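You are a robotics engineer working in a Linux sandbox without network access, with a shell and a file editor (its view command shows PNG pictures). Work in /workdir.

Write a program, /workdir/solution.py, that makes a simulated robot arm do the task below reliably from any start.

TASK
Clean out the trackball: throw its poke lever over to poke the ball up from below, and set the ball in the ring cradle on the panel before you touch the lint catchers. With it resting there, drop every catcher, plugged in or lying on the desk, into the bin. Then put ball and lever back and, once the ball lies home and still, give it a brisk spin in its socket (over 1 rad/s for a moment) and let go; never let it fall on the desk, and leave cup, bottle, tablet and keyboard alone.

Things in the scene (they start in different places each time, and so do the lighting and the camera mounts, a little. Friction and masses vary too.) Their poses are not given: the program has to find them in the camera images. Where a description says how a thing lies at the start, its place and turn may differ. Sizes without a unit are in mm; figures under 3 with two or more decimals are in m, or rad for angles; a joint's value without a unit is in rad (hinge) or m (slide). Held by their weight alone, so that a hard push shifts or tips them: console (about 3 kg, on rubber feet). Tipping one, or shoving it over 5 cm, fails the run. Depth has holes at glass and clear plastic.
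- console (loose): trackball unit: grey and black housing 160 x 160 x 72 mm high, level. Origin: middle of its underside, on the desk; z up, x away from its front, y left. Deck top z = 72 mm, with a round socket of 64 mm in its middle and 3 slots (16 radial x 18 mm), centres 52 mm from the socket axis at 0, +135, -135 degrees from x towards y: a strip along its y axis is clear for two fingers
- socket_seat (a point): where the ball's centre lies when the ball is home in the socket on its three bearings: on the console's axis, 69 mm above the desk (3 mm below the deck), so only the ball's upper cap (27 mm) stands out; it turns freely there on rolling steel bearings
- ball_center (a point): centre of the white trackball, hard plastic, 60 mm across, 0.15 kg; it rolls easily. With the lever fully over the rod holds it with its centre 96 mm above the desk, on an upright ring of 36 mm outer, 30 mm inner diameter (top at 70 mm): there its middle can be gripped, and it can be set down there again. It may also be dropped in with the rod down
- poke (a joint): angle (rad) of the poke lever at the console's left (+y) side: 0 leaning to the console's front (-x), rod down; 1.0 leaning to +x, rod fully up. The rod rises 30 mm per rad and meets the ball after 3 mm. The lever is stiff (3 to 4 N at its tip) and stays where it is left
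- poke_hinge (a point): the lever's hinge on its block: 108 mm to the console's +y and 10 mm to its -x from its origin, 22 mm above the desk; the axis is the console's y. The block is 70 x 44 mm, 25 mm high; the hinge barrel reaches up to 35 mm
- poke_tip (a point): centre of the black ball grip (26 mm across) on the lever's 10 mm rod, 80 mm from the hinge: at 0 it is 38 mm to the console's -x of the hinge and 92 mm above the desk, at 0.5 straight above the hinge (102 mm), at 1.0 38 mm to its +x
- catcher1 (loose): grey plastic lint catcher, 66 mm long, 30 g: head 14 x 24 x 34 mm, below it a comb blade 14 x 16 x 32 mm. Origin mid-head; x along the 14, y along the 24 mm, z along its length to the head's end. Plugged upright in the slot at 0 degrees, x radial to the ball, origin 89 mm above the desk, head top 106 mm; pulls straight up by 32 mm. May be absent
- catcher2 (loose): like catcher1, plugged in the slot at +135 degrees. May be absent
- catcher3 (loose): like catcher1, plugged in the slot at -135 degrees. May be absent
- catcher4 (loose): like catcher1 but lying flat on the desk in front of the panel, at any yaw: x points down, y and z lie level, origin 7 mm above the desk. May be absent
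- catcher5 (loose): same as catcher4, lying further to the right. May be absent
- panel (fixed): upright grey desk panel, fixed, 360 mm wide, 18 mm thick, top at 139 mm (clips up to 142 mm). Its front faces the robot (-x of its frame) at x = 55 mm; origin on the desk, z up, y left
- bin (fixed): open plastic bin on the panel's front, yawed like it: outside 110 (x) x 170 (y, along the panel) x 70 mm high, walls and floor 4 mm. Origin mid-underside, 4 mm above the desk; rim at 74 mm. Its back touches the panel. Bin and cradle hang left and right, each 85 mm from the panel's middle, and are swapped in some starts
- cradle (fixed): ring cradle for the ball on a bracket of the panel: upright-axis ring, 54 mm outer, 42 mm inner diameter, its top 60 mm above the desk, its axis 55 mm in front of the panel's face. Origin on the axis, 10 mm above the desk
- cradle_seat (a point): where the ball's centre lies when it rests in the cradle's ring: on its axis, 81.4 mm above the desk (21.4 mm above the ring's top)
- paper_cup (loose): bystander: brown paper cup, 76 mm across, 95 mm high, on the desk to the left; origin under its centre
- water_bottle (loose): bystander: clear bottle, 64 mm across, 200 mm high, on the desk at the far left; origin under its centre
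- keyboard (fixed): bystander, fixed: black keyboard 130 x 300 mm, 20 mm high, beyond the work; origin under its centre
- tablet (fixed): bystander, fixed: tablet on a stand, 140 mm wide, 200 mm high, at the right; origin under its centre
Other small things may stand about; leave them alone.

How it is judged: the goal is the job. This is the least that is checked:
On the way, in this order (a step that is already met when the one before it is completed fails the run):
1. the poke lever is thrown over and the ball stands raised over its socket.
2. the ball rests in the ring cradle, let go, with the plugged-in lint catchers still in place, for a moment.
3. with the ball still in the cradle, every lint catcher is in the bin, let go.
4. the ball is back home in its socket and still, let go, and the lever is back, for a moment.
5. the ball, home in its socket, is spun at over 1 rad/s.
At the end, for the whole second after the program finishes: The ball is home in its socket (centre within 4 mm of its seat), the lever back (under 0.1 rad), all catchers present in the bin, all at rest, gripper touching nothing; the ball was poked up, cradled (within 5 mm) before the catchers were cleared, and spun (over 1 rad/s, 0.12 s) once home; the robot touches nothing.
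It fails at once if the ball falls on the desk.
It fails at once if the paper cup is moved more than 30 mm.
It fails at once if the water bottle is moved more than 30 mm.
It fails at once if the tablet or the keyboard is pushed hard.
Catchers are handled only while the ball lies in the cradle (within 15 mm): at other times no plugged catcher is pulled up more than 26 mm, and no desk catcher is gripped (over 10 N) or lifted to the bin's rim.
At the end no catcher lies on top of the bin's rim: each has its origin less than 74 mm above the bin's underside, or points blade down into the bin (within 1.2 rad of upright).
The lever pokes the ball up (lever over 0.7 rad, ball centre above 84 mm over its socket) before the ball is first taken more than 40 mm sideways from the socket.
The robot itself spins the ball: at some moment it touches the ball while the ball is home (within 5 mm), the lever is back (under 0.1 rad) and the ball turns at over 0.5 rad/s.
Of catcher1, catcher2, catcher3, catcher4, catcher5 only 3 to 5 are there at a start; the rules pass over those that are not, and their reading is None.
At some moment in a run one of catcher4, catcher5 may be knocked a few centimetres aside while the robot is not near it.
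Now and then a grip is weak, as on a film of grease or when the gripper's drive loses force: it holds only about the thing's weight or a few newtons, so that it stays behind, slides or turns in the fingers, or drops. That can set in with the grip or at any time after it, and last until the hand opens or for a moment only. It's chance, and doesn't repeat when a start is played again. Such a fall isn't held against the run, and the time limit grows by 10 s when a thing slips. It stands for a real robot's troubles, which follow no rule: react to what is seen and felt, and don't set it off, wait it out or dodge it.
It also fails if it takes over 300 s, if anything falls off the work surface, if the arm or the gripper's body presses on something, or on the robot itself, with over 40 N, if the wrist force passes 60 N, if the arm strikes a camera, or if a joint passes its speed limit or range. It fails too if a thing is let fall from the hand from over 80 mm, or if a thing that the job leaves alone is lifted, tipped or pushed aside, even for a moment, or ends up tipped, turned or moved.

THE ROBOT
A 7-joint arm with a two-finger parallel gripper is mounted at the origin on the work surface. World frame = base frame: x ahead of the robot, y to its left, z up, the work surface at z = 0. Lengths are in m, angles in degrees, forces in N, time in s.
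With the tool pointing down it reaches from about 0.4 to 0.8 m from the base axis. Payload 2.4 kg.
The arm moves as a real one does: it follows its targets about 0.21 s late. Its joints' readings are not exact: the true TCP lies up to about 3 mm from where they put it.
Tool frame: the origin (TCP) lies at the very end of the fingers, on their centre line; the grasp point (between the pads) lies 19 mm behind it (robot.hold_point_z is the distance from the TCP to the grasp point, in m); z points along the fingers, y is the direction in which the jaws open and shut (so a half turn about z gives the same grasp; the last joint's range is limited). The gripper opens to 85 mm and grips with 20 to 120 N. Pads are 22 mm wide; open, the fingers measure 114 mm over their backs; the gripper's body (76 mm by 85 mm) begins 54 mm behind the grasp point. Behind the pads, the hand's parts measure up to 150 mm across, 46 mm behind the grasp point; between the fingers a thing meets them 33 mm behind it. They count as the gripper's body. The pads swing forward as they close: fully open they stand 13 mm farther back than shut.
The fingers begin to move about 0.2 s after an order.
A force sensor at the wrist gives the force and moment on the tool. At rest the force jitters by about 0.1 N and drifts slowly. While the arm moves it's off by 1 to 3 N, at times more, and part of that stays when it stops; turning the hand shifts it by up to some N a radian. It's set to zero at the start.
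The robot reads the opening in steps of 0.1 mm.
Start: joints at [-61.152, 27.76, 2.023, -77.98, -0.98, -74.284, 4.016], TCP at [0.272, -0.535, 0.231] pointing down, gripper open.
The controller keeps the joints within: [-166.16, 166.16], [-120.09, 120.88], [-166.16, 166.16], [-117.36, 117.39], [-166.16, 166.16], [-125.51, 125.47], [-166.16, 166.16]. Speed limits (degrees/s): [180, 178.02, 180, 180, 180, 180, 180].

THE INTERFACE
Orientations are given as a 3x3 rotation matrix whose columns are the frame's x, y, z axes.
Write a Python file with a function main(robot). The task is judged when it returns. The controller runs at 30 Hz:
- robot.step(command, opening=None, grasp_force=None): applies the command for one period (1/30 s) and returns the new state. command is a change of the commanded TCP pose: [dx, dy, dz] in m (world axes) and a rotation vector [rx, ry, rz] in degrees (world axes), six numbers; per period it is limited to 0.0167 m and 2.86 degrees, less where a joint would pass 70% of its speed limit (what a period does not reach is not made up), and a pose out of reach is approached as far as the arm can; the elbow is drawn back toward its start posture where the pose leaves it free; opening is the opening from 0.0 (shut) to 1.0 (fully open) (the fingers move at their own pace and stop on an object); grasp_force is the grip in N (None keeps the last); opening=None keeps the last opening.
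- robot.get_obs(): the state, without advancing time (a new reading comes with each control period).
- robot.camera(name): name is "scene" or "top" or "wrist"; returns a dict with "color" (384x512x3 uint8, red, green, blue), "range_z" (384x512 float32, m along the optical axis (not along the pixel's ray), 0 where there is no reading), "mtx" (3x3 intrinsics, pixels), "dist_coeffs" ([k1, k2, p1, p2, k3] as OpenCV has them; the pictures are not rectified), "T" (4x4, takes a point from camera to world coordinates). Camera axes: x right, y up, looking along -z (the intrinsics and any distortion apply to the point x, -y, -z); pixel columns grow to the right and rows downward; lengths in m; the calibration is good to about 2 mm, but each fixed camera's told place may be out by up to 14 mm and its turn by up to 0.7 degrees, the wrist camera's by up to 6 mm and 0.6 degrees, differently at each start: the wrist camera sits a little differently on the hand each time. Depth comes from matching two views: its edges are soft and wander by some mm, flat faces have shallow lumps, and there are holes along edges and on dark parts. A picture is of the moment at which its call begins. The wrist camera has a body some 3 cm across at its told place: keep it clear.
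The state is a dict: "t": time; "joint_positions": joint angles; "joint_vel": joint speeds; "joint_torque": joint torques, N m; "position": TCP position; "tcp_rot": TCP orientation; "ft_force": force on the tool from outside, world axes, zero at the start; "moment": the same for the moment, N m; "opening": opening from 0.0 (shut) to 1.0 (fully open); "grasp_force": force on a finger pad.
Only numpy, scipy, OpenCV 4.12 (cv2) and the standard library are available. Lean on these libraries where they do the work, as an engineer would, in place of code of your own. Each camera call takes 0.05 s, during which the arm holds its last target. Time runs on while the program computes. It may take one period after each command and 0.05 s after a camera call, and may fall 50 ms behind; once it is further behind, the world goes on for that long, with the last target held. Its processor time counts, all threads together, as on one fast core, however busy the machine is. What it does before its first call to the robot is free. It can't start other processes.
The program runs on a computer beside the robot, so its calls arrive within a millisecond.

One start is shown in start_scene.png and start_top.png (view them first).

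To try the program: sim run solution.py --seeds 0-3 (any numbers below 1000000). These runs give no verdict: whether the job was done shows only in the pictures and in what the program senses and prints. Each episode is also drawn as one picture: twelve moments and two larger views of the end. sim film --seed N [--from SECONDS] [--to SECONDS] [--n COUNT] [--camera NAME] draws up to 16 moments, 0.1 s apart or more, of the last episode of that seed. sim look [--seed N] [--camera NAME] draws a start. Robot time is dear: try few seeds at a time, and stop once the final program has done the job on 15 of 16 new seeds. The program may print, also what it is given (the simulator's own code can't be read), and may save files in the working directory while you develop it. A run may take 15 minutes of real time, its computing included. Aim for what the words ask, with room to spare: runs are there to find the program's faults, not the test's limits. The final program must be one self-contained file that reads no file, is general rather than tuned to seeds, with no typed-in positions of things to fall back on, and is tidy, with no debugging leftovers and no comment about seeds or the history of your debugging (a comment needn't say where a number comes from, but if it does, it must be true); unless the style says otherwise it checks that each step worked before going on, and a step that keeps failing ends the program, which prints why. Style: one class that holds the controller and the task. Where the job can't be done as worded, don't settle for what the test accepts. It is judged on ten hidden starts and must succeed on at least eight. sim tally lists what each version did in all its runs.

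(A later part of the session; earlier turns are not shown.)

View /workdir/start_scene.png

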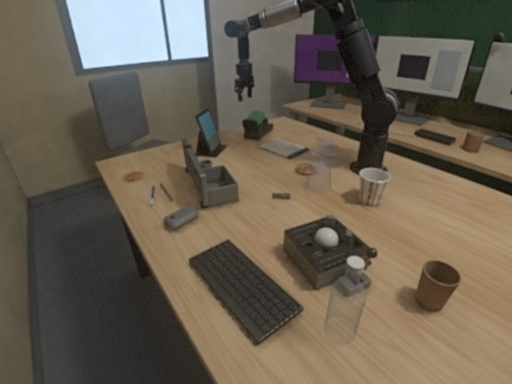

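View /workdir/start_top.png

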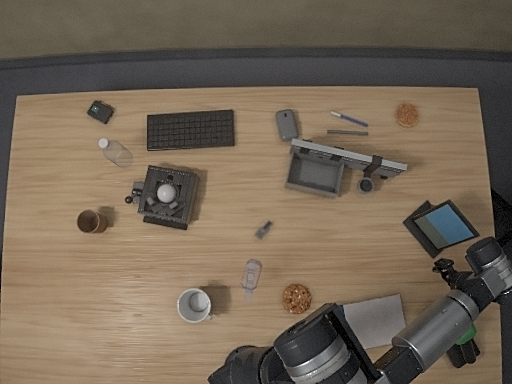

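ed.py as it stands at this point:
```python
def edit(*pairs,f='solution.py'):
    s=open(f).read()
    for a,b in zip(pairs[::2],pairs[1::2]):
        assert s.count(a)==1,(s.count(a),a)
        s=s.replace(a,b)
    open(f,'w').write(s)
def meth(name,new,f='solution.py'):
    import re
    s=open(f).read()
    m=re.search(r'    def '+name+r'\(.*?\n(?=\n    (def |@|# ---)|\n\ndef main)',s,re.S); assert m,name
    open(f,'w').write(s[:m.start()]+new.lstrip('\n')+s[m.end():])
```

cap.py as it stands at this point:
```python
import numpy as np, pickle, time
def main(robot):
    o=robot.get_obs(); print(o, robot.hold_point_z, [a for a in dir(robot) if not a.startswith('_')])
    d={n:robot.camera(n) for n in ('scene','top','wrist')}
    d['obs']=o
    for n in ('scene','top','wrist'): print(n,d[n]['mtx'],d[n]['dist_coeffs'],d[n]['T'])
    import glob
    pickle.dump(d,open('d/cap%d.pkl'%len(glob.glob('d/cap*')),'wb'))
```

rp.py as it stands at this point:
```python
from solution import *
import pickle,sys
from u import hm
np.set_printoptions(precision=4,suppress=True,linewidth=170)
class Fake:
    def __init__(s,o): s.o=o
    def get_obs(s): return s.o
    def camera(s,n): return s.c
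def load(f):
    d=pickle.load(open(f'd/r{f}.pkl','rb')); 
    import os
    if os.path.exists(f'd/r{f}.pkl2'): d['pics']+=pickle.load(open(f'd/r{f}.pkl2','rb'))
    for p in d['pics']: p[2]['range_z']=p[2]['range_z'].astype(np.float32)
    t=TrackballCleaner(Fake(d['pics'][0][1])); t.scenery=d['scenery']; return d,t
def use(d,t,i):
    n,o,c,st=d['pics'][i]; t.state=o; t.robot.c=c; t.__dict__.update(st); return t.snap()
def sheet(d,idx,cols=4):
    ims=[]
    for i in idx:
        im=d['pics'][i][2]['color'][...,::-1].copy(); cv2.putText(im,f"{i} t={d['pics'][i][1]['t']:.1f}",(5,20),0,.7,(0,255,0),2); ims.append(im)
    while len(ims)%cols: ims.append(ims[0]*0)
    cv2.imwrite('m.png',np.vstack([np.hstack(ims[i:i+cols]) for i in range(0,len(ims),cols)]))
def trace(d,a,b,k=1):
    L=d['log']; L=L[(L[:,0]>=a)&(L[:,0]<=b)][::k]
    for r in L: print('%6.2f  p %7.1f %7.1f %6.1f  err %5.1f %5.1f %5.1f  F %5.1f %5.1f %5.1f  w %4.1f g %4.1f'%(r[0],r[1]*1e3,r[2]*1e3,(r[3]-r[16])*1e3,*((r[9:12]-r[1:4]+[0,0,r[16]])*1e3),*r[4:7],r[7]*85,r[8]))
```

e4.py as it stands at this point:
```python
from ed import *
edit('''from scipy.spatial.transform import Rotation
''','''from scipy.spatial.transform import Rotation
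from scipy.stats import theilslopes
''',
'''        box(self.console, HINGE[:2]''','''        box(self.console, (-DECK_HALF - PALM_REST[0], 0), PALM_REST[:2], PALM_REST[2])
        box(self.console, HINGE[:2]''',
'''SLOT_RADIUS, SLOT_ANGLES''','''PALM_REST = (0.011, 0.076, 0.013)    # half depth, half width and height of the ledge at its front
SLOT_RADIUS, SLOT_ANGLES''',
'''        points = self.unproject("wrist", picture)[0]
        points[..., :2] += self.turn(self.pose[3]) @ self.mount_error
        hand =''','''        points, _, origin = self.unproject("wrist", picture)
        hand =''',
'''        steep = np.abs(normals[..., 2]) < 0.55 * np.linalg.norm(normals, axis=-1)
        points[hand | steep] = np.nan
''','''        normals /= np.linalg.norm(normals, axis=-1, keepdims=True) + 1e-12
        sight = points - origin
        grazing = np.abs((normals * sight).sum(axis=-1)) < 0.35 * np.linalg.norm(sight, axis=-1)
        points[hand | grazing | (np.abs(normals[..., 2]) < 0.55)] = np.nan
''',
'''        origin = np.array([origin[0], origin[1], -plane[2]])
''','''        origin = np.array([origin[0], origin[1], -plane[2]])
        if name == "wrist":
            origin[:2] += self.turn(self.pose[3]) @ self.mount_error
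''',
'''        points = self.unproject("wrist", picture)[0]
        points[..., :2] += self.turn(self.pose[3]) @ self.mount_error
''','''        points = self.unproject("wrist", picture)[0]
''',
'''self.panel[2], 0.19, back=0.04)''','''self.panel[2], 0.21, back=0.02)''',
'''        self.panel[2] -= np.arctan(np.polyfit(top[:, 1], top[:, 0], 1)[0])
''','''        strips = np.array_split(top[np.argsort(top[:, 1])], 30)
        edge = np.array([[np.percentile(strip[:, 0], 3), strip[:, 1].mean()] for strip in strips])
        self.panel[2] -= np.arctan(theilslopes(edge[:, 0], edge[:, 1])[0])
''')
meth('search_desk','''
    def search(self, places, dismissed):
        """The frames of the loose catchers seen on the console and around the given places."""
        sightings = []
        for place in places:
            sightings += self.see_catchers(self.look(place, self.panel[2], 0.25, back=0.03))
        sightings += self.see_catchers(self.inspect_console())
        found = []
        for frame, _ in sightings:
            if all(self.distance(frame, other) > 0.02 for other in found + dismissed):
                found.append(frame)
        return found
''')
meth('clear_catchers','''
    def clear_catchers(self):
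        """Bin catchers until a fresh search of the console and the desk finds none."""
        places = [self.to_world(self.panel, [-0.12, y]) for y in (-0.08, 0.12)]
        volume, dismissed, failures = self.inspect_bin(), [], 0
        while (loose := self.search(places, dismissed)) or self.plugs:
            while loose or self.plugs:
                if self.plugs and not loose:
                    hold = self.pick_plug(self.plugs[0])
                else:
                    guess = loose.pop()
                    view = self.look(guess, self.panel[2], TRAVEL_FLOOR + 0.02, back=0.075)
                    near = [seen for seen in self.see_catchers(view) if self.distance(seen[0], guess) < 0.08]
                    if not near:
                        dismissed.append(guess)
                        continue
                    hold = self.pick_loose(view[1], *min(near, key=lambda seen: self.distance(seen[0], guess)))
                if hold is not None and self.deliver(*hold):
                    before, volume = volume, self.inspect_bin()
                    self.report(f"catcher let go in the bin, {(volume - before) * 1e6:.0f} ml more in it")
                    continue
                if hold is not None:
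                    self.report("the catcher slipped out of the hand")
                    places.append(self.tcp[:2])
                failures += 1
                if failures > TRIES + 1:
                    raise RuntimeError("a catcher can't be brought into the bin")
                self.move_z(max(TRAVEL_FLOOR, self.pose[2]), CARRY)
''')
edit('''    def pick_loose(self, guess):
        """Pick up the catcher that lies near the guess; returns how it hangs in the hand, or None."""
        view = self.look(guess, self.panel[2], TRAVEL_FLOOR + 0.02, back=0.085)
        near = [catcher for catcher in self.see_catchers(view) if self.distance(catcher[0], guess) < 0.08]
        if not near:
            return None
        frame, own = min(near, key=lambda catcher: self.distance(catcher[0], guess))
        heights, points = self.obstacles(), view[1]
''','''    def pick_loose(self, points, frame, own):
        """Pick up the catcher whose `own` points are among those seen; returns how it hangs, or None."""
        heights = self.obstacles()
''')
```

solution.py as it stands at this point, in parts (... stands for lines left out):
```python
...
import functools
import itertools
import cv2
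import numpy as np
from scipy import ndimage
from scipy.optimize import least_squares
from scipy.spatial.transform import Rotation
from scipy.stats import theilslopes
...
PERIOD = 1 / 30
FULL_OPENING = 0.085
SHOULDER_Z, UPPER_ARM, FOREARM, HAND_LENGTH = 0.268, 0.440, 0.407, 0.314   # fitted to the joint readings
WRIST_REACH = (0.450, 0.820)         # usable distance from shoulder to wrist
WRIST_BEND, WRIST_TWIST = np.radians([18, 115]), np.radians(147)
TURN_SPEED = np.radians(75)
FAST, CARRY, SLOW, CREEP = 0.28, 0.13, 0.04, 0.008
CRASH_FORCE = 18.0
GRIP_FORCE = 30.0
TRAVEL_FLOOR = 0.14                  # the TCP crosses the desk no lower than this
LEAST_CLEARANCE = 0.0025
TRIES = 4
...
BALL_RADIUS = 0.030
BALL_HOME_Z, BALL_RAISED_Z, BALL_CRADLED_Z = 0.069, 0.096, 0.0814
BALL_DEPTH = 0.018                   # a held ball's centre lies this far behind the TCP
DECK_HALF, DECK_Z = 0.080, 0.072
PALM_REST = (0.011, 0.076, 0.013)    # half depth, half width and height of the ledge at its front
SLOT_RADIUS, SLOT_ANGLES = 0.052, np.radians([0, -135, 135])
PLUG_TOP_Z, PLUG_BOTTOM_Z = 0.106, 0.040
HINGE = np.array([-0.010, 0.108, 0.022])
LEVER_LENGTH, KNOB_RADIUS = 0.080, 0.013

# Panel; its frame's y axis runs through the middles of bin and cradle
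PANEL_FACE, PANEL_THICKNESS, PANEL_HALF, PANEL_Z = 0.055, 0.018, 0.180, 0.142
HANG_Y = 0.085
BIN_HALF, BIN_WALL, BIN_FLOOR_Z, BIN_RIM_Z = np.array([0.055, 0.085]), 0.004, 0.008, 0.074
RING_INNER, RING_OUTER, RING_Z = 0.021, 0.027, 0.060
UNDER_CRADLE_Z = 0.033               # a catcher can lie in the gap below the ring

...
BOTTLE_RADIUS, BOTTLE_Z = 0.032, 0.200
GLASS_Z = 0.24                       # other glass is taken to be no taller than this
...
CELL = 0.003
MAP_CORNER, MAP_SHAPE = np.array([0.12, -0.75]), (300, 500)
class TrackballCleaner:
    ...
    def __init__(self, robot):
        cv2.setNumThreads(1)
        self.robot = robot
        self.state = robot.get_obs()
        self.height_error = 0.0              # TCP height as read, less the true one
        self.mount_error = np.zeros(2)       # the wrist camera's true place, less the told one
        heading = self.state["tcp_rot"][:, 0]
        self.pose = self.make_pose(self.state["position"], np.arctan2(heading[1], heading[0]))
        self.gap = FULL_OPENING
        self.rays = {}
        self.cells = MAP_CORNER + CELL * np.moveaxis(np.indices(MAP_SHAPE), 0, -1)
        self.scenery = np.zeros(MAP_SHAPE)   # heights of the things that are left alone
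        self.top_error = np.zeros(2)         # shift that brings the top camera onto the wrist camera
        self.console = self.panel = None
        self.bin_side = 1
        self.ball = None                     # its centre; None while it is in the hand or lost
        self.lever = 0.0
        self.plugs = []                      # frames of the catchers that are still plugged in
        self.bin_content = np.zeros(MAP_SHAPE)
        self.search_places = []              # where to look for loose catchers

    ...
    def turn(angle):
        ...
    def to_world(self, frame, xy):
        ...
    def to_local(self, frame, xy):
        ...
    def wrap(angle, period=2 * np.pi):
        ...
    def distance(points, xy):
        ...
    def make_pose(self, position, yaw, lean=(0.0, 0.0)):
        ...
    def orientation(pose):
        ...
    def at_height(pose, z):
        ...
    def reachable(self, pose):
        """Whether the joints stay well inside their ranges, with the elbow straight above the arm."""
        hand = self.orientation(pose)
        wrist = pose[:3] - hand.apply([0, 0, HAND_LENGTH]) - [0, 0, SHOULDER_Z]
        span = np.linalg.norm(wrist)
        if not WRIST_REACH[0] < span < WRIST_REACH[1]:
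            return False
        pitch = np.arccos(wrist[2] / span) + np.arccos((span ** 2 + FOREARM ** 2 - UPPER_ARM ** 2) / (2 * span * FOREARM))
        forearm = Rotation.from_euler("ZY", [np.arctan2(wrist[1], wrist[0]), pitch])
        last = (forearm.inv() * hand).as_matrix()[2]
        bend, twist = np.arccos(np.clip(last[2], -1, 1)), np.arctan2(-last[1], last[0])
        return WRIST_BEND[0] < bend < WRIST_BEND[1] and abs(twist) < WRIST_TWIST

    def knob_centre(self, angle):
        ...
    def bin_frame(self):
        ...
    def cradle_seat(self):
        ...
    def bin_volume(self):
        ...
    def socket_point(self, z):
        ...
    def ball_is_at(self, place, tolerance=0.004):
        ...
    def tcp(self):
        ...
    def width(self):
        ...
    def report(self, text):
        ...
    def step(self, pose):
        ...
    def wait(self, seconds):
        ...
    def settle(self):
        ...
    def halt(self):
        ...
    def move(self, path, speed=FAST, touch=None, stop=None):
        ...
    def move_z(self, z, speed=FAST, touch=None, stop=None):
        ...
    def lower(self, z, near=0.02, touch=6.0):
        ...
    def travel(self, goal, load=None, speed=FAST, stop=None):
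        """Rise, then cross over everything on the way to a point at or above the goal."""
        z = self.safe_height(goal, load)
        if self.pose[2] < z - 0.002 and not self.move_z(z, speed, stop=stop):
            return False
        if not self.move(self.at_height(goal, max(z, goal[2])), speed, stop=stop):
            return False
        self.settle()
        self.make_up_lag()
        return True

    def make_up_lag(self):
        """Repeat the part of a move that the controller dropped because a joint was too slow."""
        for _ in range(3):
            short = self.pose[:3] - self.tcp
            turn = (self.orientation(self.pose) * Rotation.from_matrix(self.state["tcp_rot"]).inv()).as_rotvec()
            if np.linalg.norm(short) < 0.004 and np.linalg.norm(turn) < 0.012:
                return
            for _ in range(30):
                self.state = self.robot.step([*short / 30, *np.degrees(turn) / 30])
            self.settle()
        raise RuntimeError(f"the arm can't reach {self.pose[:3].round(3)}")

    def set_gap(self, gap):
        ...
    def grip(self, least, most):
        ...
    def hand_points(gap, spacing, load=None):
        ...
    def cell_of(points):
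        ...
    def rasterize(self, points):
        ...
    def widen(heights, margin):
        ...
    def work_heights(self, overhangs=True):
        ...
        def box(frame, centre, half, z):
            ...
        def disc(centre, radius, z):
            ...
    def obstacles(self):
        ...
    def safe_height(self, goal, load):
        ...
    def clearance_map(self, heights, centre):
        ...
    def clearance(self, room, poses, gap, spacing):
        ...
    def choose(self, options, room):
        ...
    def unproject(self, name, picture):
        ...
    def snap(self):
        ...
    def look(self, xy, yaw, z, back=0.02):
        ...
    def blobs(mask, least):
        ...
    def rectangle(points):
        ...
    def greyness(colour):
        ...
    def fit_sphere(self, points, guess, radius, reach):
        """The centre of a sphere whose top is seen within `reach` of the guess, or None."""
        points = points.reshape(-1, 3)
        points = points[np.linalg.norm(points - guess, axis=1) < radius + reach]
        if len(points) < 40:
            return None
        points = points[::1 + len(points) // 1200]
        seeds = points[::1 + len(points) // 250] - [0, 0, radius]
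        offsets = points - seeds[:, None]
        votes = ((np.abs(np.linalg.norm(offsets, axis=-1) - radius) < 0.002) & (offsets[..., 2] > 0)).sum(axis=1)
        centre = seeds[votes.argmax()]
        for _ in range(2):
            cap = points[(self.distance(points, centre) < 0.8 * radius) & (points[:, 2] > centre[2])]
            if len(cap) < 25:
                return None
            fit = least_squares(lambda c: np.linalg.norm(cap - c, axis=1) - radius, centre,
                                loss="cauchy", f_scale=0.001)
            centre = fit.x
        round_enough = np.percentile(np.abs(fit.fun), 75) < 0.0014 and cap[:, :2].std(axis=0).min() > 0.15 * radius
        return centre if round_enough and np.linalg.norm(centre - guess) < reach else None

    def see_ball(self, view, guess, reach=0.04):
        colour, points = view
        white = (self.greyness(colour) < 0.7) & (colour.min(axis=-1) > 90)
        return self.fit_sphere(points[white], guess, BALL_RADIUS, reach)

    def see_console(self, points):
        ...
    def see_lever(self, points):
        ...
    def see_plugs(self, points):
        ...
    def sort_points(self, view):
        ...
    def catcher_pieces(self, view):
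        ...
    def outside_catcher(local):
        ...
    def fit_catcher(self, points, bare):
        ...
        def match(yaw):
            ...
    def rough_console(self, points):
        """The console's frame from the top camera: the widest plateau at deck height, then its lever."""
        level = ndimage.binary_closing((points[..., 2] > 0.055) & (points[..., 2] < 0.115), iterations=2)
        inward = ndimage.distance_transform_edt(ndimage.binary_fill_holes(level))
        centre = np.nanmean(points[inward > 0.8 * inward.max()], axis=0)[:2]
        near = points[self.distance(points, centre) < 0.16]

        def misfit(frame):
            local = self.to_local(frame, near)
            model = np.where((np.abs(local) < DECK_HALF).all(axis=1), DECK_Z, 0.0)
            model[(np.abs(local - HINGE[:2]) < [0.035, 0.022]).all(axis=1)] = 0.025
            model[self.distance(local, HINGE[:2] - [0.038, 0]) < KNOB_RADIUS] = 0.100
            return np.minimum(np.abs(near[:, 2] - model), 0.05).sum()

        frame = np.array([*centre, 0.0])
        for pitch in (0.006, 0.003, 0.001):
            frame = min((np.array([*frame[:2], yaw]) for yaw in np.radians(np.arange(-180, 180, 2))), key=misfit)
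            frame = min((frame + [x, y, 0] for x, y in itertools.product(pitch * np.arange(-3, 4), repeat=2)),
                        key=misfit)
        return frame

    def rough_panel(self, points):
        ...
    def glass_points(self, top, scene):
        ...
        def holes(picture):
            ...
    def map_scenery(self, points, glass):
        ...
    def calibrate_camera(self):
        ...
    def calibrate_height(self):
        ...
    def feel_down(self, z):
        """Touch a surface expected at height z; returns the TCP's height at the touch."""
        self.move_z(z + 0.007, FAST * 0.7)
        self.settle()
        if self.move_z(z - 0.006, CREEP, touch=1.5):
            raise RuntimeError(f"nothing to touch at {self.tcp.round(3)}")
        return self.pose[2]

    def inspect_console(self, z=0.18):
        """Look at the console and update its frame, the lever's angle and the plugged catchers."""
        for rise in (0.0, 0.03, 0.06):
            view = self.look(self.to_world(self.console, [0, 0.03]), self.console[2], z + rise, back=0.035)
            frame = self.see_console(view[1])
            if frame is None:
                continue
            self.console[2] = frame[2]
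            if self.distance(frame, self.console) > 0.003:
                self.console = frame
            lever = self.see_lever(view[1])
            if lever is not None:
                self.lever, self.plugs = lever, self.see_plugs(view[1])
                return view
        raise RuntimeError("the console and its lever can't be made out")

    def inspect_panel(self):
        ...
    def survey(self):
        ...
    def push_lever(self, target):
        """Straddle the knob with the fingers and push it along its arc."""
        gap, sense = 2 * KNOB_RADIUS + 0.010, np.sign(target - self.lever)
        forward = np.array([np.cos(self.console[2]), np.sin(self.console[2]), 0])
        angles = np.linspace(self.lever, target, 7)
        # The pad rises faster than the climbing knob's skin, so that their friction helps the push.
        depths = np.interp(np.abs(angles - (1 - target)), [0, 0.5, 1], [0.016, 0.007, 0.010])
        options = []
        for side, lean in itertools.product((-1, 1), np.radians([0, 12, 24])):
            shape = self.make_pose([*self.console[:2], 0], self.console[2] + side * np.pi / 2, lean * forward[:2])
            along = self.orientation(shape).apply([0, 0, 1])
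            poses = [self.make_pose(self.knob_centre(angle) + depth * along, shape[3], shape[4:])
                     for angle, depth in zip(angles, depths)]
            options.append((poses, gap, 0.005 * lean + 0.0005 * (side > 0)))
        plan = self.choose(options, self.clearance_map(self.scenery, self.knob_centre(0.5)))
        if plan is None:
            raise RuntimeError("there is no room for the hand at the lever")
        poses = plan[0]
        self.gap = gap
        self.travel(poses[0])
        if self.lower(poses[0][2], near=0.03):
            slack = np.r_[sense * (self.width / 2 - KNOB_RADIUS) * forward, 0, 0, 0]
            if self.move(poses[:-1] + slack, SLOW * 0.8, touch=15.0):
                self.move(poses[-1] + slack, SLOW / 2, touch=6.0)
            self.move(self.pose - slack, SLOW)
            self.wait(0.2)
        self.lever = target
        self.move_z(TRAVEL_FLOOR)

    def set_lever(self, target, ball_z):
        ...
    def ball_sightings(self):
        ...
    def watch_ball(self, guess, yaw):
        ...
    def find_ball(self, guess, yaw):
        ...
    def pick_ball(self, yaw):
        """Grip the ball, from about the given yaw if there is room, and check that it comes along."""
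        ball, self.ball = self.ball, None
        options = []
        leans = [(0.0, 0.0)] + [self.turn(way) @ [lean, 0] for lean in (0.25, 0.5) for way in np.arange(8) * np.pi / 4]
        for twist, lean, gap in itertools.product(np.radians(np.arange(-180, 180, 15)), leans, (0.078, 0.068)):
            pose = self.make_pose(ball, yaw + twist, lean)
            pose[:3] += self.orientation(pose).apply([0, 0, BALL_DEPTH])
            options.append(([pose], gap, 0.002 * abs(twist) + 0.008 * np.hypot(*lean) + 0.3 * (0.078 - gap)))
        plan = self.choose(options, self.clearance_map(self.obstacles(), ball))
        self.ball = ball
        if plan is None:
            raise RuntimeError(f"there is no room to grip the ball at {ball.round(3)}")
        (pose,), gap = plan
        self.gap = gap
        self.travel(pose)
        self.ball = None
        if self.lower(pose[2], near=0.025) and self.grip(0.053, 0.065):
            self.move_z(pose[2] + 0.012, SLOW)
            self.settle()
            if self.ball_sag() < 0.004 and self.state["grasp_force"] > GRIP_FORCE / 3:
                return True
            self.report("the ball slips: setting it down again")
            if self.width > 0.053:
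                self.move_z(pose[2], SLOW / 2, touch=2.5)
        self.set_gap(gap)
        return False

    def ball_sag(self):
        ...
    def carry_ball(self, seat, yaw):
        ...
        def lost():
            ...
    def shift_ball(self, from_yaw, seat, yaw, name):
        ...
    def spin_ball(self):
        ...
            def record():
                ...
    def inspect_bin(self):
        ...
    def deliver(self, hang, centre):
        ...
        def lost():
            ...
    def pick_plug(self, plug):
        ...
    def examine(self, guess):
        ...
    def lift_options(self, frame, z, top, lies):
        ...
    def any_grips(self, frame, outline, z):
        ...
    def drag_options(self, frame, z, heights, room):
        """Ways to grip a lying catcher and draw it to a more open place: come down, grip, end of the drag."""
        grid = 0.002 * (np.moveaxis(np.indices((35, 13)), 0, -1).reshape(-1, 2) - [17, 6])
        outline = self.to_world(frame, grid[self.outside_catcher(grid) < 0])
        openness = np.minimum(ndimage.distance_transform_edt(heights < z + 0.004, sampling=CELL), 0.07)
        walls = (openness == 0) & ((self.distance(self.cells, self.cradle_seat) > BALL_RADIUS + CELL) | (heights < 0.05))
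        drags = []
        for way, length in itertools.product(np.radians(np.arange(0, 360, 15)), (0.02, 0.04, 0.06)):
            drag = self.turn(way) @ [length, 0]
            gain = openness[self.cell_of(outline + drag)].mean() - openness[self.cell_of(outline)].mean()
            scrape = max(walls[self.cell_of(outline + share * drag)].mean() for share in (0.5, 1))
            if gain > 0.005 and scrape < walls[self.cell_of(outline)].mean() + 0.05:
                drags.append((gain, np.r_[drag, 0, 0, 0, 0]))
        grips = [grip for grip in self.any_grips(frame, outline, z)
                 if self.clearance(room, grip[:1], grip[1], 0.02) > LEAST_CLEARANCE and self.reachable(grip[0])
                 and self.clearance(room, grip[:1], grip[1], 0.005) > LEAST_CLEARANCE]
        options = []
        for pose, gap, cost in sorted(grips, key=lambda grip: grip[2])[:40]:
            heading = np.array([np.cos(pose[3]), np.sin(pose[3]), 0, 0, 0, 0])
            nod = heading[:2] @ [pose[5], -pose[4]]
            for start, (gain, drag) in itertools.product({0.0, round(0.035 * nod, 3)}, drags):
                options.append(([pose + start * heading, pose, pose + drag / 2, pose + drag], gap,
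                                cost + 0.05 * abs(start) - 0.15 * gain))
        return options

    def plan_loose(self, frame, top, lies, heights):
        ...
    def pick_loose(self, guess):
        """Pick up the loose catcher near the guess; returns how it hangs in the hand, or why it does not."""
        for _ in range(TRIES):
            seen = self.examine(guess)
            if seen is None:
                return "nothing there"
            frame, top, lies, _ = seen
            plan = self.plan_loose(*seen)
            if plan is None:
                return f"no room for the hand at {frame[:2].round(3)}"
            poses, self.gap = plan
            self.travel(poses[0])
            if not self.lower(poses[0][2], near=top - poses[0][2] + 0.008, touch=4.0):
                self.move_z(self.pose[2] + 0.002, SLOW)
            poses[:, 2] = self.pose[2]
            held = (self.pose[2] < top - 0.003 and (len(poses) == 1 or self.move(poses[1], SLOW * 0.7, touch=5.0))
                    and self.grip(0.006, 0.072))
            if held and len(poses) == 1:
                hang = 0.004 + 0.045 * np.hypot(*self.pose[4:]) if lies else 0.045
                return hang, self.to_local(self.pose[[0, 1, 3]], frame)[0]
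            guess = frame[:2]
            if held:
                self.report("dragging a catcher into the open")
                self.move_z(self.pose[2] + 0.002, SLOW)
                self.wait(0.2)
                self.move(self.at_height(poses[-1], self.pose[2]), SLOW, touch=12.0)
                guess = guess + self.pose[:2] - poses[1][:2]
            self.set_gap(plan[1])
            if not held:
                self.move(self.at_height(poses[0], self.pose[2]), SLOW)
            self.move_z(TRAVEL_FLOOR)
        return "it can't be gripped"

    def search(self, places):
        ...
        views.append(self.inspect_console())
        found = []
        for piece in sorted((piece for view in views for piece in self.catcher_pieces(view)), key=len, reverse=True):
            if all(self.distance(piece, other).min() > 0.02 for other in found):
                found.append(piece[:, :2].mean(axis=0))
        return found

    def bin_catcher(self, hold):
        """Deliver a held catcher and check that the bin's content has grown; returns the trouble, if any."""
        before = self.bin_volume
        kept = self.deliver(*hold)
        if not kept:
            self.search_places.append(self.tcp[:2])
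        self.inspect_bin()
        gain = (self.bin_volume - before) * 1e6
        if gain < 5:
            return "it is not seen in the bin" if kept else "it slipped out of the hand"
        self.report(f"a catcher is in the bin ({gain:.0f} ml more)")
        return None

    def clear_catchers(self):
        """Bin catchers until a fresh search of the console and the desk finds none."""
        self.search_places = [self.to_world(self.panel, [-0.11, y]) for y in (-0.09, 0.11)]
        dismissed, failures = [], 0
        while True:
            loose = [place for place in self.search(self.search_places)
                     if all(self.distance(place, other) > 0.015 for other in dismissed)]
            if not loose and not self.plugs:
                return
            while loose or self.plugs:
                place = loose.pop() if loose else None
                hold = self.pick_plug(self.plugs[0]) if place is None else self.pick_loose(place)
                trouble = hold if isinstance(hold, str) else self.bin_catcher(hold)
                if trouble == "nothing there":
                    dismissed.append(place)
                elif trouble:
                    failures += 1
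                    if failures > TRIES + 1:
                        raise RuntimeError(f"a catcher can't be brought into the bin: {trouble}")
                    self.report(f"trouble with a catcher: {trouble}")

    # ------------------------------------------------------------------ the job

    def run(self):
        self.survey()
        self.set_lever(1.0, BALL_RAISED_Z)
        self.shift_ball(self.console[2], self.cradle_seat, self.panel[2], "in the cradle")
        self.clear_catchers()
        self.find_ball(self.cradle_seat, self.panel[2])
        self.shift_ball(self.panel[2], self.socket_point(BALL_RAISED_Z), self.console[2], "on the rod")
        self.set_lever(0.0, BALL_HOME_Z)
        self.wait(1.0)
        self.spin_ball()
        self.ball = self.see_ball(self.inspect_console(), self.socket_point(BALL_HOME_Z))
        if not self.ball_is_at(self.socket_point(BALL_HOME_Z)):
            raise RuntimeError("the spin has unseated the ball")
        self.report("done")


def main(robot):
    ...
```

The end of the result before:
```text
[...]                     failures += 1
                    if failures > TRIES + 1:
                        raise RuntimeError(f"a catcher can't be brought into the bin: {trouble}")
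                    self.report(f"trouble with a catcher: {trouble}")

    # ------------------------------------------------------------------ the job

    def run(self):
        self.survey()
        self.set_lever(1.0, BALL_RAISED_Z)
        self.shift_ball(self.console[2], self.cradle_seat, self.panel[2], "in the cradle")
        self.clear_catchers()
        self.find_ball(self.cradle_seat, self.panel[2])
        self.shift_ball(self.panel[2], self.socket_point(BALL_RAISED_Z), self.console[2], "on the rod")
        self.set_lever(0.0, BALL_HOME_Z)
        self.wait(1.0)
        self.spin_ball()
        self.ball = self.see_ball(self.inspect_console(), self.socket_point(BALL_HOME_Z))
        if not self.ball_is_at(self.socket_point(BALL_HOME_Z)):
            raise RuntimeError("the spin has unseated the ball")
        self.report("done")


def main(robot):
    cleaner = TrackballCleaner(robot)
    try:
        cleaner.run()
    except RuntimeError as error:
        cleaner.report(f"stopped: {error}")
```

```bash
cd /workdir; cat > e10.py <<'E'
from ed import *
meth('bin_catcher','''
    def bin_catcher(self, hold):
        """Deliver a held catcher and check that the bin's content has grown; returns the trouble, if any."""
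        before = self.bin_volume
        kept = self.deliver(*hold)
        if not kept:
            self.drop_places.append(self.tcp[:2])
        self.inspect_bin()
        gain = (self.bin_volume - before) * 1e6
        if kept or gain > 5:
            self.owed -= 1
        if gain <= 5:
            return "it is not seen in the bin" if kept else "it slipped out of the hand"
        self.report(f"a catcher is in the bin ({gain:.0f} ml more)")
        return None
''')
meth('search','''
    def search(self, places, dismissed):
        """Where loose catchers are seen: around the bin, at the given places and on the console."""
        views = [self.inspect_bin()]
        views += [self.look(place, self.panel[2], 0.25, back=0.03) for place in places]
        views.append(self.inspect_console())
        found = []
        for piece in sorted((piece for view in views for piece in self.catcher_pieces(view)), key=len, reverse=True):
            if all(self.distance(piece, other).min() > 0.02 for other in found):
                found.append(piece[:, :2].mean(axis=0))
        return [place for place in found if all(self.distance(place, other) > 0.015 for other in dismissed)]
''')
meth('clear_catchers','''
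    def clear_catchers(self):
        """Bin catchers until a fresh search finds none, and none that was dropped is unaccounted for."""
        front = [self.to_world(self.panel, [-0.11, y]) for y in (-0.09, 0.11)]
        dismissed, failures = [], 0
        loose = self.search(front, dismissed)
        self.owed = len(loose) + len(self.plugs)
        while loose or self.plugs:
            place = loose.pop() if loose else None
            hold = self.pick_plug(self.plugs[0]) if place is None else self.pick_loose(place)
            if hold is None:
                dismissed.append(place)
                self.owed -= 1
            elif trouble := (hold if isinstance(hold, str) else self.bin_catcher(hold)):
                failures += 1
                if failures > TRIES + 1:
                    raise RuntimeError(f"a catcher can't be brought into the bin: {trouble}")
                self.report(f"trouble with a catcher: {trouble}")
            if not loose and not self.plugs:
                loose = self.search(front + self.drop_places * (self.owed > 0), dismissed)
            if not loose and not self.plugs and self.owed > 0 and self.drop_places:
                around = [self.drop_places[-1] + self.turn(way) @ [0.13, 0] for way in np.arange(4) * np.pi / 2]
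                loose = self.search([place for place in around if 0.33 < np.hypot(*place) < 0.72], [])
                if not loose:
                    raise RuntimeError("a dropped catcher can't be found")
''')
edit('''        self.search_places = []              # where to look for loose catchers
''','''        self.owed = 0                        # how many catchers are still to go into the bin
        self.drop_places = []                # where catchers slipped out of the hand
''',
'''        """Pick up the loose catcher near the guess; returns how it hangs in the hand, or why it does not."""''',
'''        """Pick up the loose catcher near the guess; returns how it hangs in the hand, or why it does not.

        Returns None if no catcher is there.
        """''',
'return "nothing there"','return None',
'''        self.report("done")''','''        self.wait(COAST_TIME)
        self.report("done")''',
'''LEVER_LENGTH, KNOB_RADIUS = 0.080, 0.013
''','''LEVER_LENGTH, KNOB_RADIUS = 0.080, 0.013
COAST_TIME = 5.0                     # s, ample for the flicked ball to run down
''',
'2 * KNOB_RADIUS + 0.010','2 * KNOB_RADIUS + 0.012',
'self.clearance_map(self.obstacles(), ball)','self.clearance_map(np.maximum(self.obstacles(), self.bin_content), ball)',
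'colour.min(axis=-1) > 90','colour.min(axis=-1) > 80',
'ndimage.binary_fill_holes(level))','ndimage.binary_fill_holes(level) & ~(points[..., 2] > 0.13))',
'def make_up_lag','def make_up_shortfall','self.make_up_lag()','self.make_up_shortfall()',
'''        pitch = np.arccos(wrist[2] / span) + np.arccos((span ** 2 + FOREARM ** 2 - UPPER_ARM ** 2) / (2 * span * FOREARM))
''','''        pitch = np.arccos(wrist[2] / span)
        pitch += np.arccos((span ** 2 + FOREARM ** 2 - UPPER_ARM ** 2) / (2 * span * FOREARM))
''',
'''        walls = (openness == 0) & ((self.distance(self.cells, self.cradle_seat) > BALL_RADIUS + CELL) | (heights < 0.05))
''','''        overhang = (self.distance(self.cells, self.cradle_seat) < BALL_RADIUS + CELL) & (heights > UNDER_CRADLE_Z)
        walls = (openness == 0) & ~overhang
''',
'def inspect_console(self, z=0.18):','def inspect_console(self):','for rise in (0.0, 0.03, 0.06):','for z in (0.18, 0.21, 0.24):','z + rise, back=0.035','z, back=0.035')
E
python3 e10.py; awk 'length>120' solution.py; cat > cap.py <<'E'
import pickle
def main(robot):
    d={n:robot.camera(n) for n in ('scene','top')}; d['obs']=robot.get_obs()
    n='d/c%d.pkl'%(abs(int(d['top']['T'][:3,3]@[1e5,1e6,1e7]))%100000); print(n); pickle.dump(d,open(n,'wb'))
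E
sim run cap.py --seeds 50,68,71,31,51,26,61,20,13,15 | grep -E 'seed|d/c' | grep -v drawn
cat > off2.py <<'E'
from rp import *
import glob
ims=[]
for f in sorted(glob.glob('d/c[0-9]*.pkl')):
    d=pickle.load(open(f,'rb')); t=TrackballCleaner(Fake(d['obs']))
    try:
        P=t.unproject('top',d['top'])[0]; g=t.glass_points(d['top'],d['scene'])
        t.console=t.rough_console(P); t.panel,t.bin_side=t.rough_panel(P); t.ball=t.socket_point(.069); t.map_scenery(P,g)
        class Stop(Exception): pass
        def tr(p,*a,**k): print('   lever',p); raise Stop
        t.travel=tr; print(f,t.console,t.panel,t.bin_side)
        for a,b in ((0,1),(1,0)):
            t.lever=a
            try: t.push_lever(b)
            except Stop: pass
    except RuntimeError as e: print(f,e)
    ims.append(np.hstack([d['top']['color'][60:360,:,::-1],hm(t.obstacles()[::-1,::-1,None].repeat(3,2),0,.25) if t.panel is not None else np.zeros((300,500,3),np.uint8)]))
cv2.imwrite('m.png',np.vstack([np.hstack(ims[i:i+2]) for i in range(0,10,2)]))
E
OMP_NUM_THREADS=1 python3 off2.py
```

View /workdir/m.png

```text
seed 50: ran (1.4 s)
    d/c97212.pkl
seed 68: ran (1.4 s)
    d/c18063.pkl
seed 71: ran (1.4 s)
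    d/c48417.pkl
seed 31: ran (1.4 s)
    d/c71298.pkl
seed 51: ran (1.4 s)
    d/c64109.pkl
seed 26: ran (1.4 s)
    d/c59156.pkl
seed 61: ran (1.4 s)
    d/c90418.pkl
seed 20: ran (1.4 s)
    d/c28497.pkl
seed 13: ran (1.4 s)
    d/c90073.pkl
seed 15: ran (1.4 s)
    d/c75624.pkl
d/c18063.pkl [0.5592 0.2447 0.3491] [ 0.5432 -0.315  -0.1949] 1
   lever [ 0.4769  0.3296  0.0762 -1.2217  0.      0.    ]
   lever [ 0.5489  0.3559  0.0762 -1.2217  0.      0.    ]
d/c28497.pkl [0.4855 0.2576 0.5236] [ 0.6023 -0.2759 -0.201 ] -1
   lever [ 0.3897  0.327   0.0762 -1.0472  0.      0.    ]
   lever [ 0.4561  0.3653  0.0762 -1.0472  0.      0.    ]
d/c48417.pkl [0.4436 0.1871 0.3142] [ 0.4965 -0.2844 -0.1501] 1
   lever [ 0.3642  0.2749  0.0762 -1.2566  0.      0.    ]
   lever [ 0.4371  0.2986  0.0762 -1.2566  0.      0.    ]
d/c59156.pkl [ 0.5724  0.0221 -0.4189] [ 0.5104 -0.2854 -0.0093] 1
   lever [ 0.5722  0.1404  0.0762 -1.9897  0.     -0.    ]
   lever [ 0.6422  0.1092  0.0762 -1.9897  0.     -0.    ]
d/c64109.pkl [ 0.5909  0.0675 -0.3491] [ 0.5786 -0.2432 -0.2215] 1
   lever [ 0.5824  0.1855  0.0762 -1.9199  0.     -0.    ]
   lever [ 0.6545  0.1592  0.0762 -1.9199  0.     -0.    ]
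d/c71298.pkl [0.5344 0.164  0.3142] [ 0.6106 -0.119  -0.0943] 1
   lever [ 0.455   0.2517  0.0762 -1.2566  0.      0.    ]
   lever [ 0.528   0.2754  0.0762 -1.2566  0.      0.    ]
d/c75624.pkl [ 0.5407  0.2629 -0.0698] [ 0.5627 -0.2752  0.0036] 1
   lever [ 0.5     0.374   0.0762 -1.6406  0.     -0.    ]
   lever [ 0.5765  0.3686  0.0762 -1.6406  0.     -0.    ]
d/c90073.pkl [ 0.5403  0.1662 -0.5585] [ 0.5168 -0.2289 -0.1285] 1
   lever [ 0.5566  0.2834  0.0762  1.0123  0.     -0.    ]
   lever [ 0.6216  0.2428  0.0762  1.0123  0.     -0.    ]
d/c90418.pkl [0.4726 0.2697 0.6632] [ 0.6081 -0.119  -0.0824] 1
   lever [ 0.368   0.325   0.0762 -0.9076  0.      0.    ]
   lever [ 0.4285  0.3723  0.0762 -0.9076  0.      0.    ]
d/c97212.pkl [0.4521 0.1839 0.1396] [ 0.4819 -0.3285 -0.2183] -1
   lever [ 0.3891  0.2841  0.0762 -1.4312  0.      0.    ]
   lever [ 0.4651  0.2948  0.0762 -1.4312  0.      0.    ]
```

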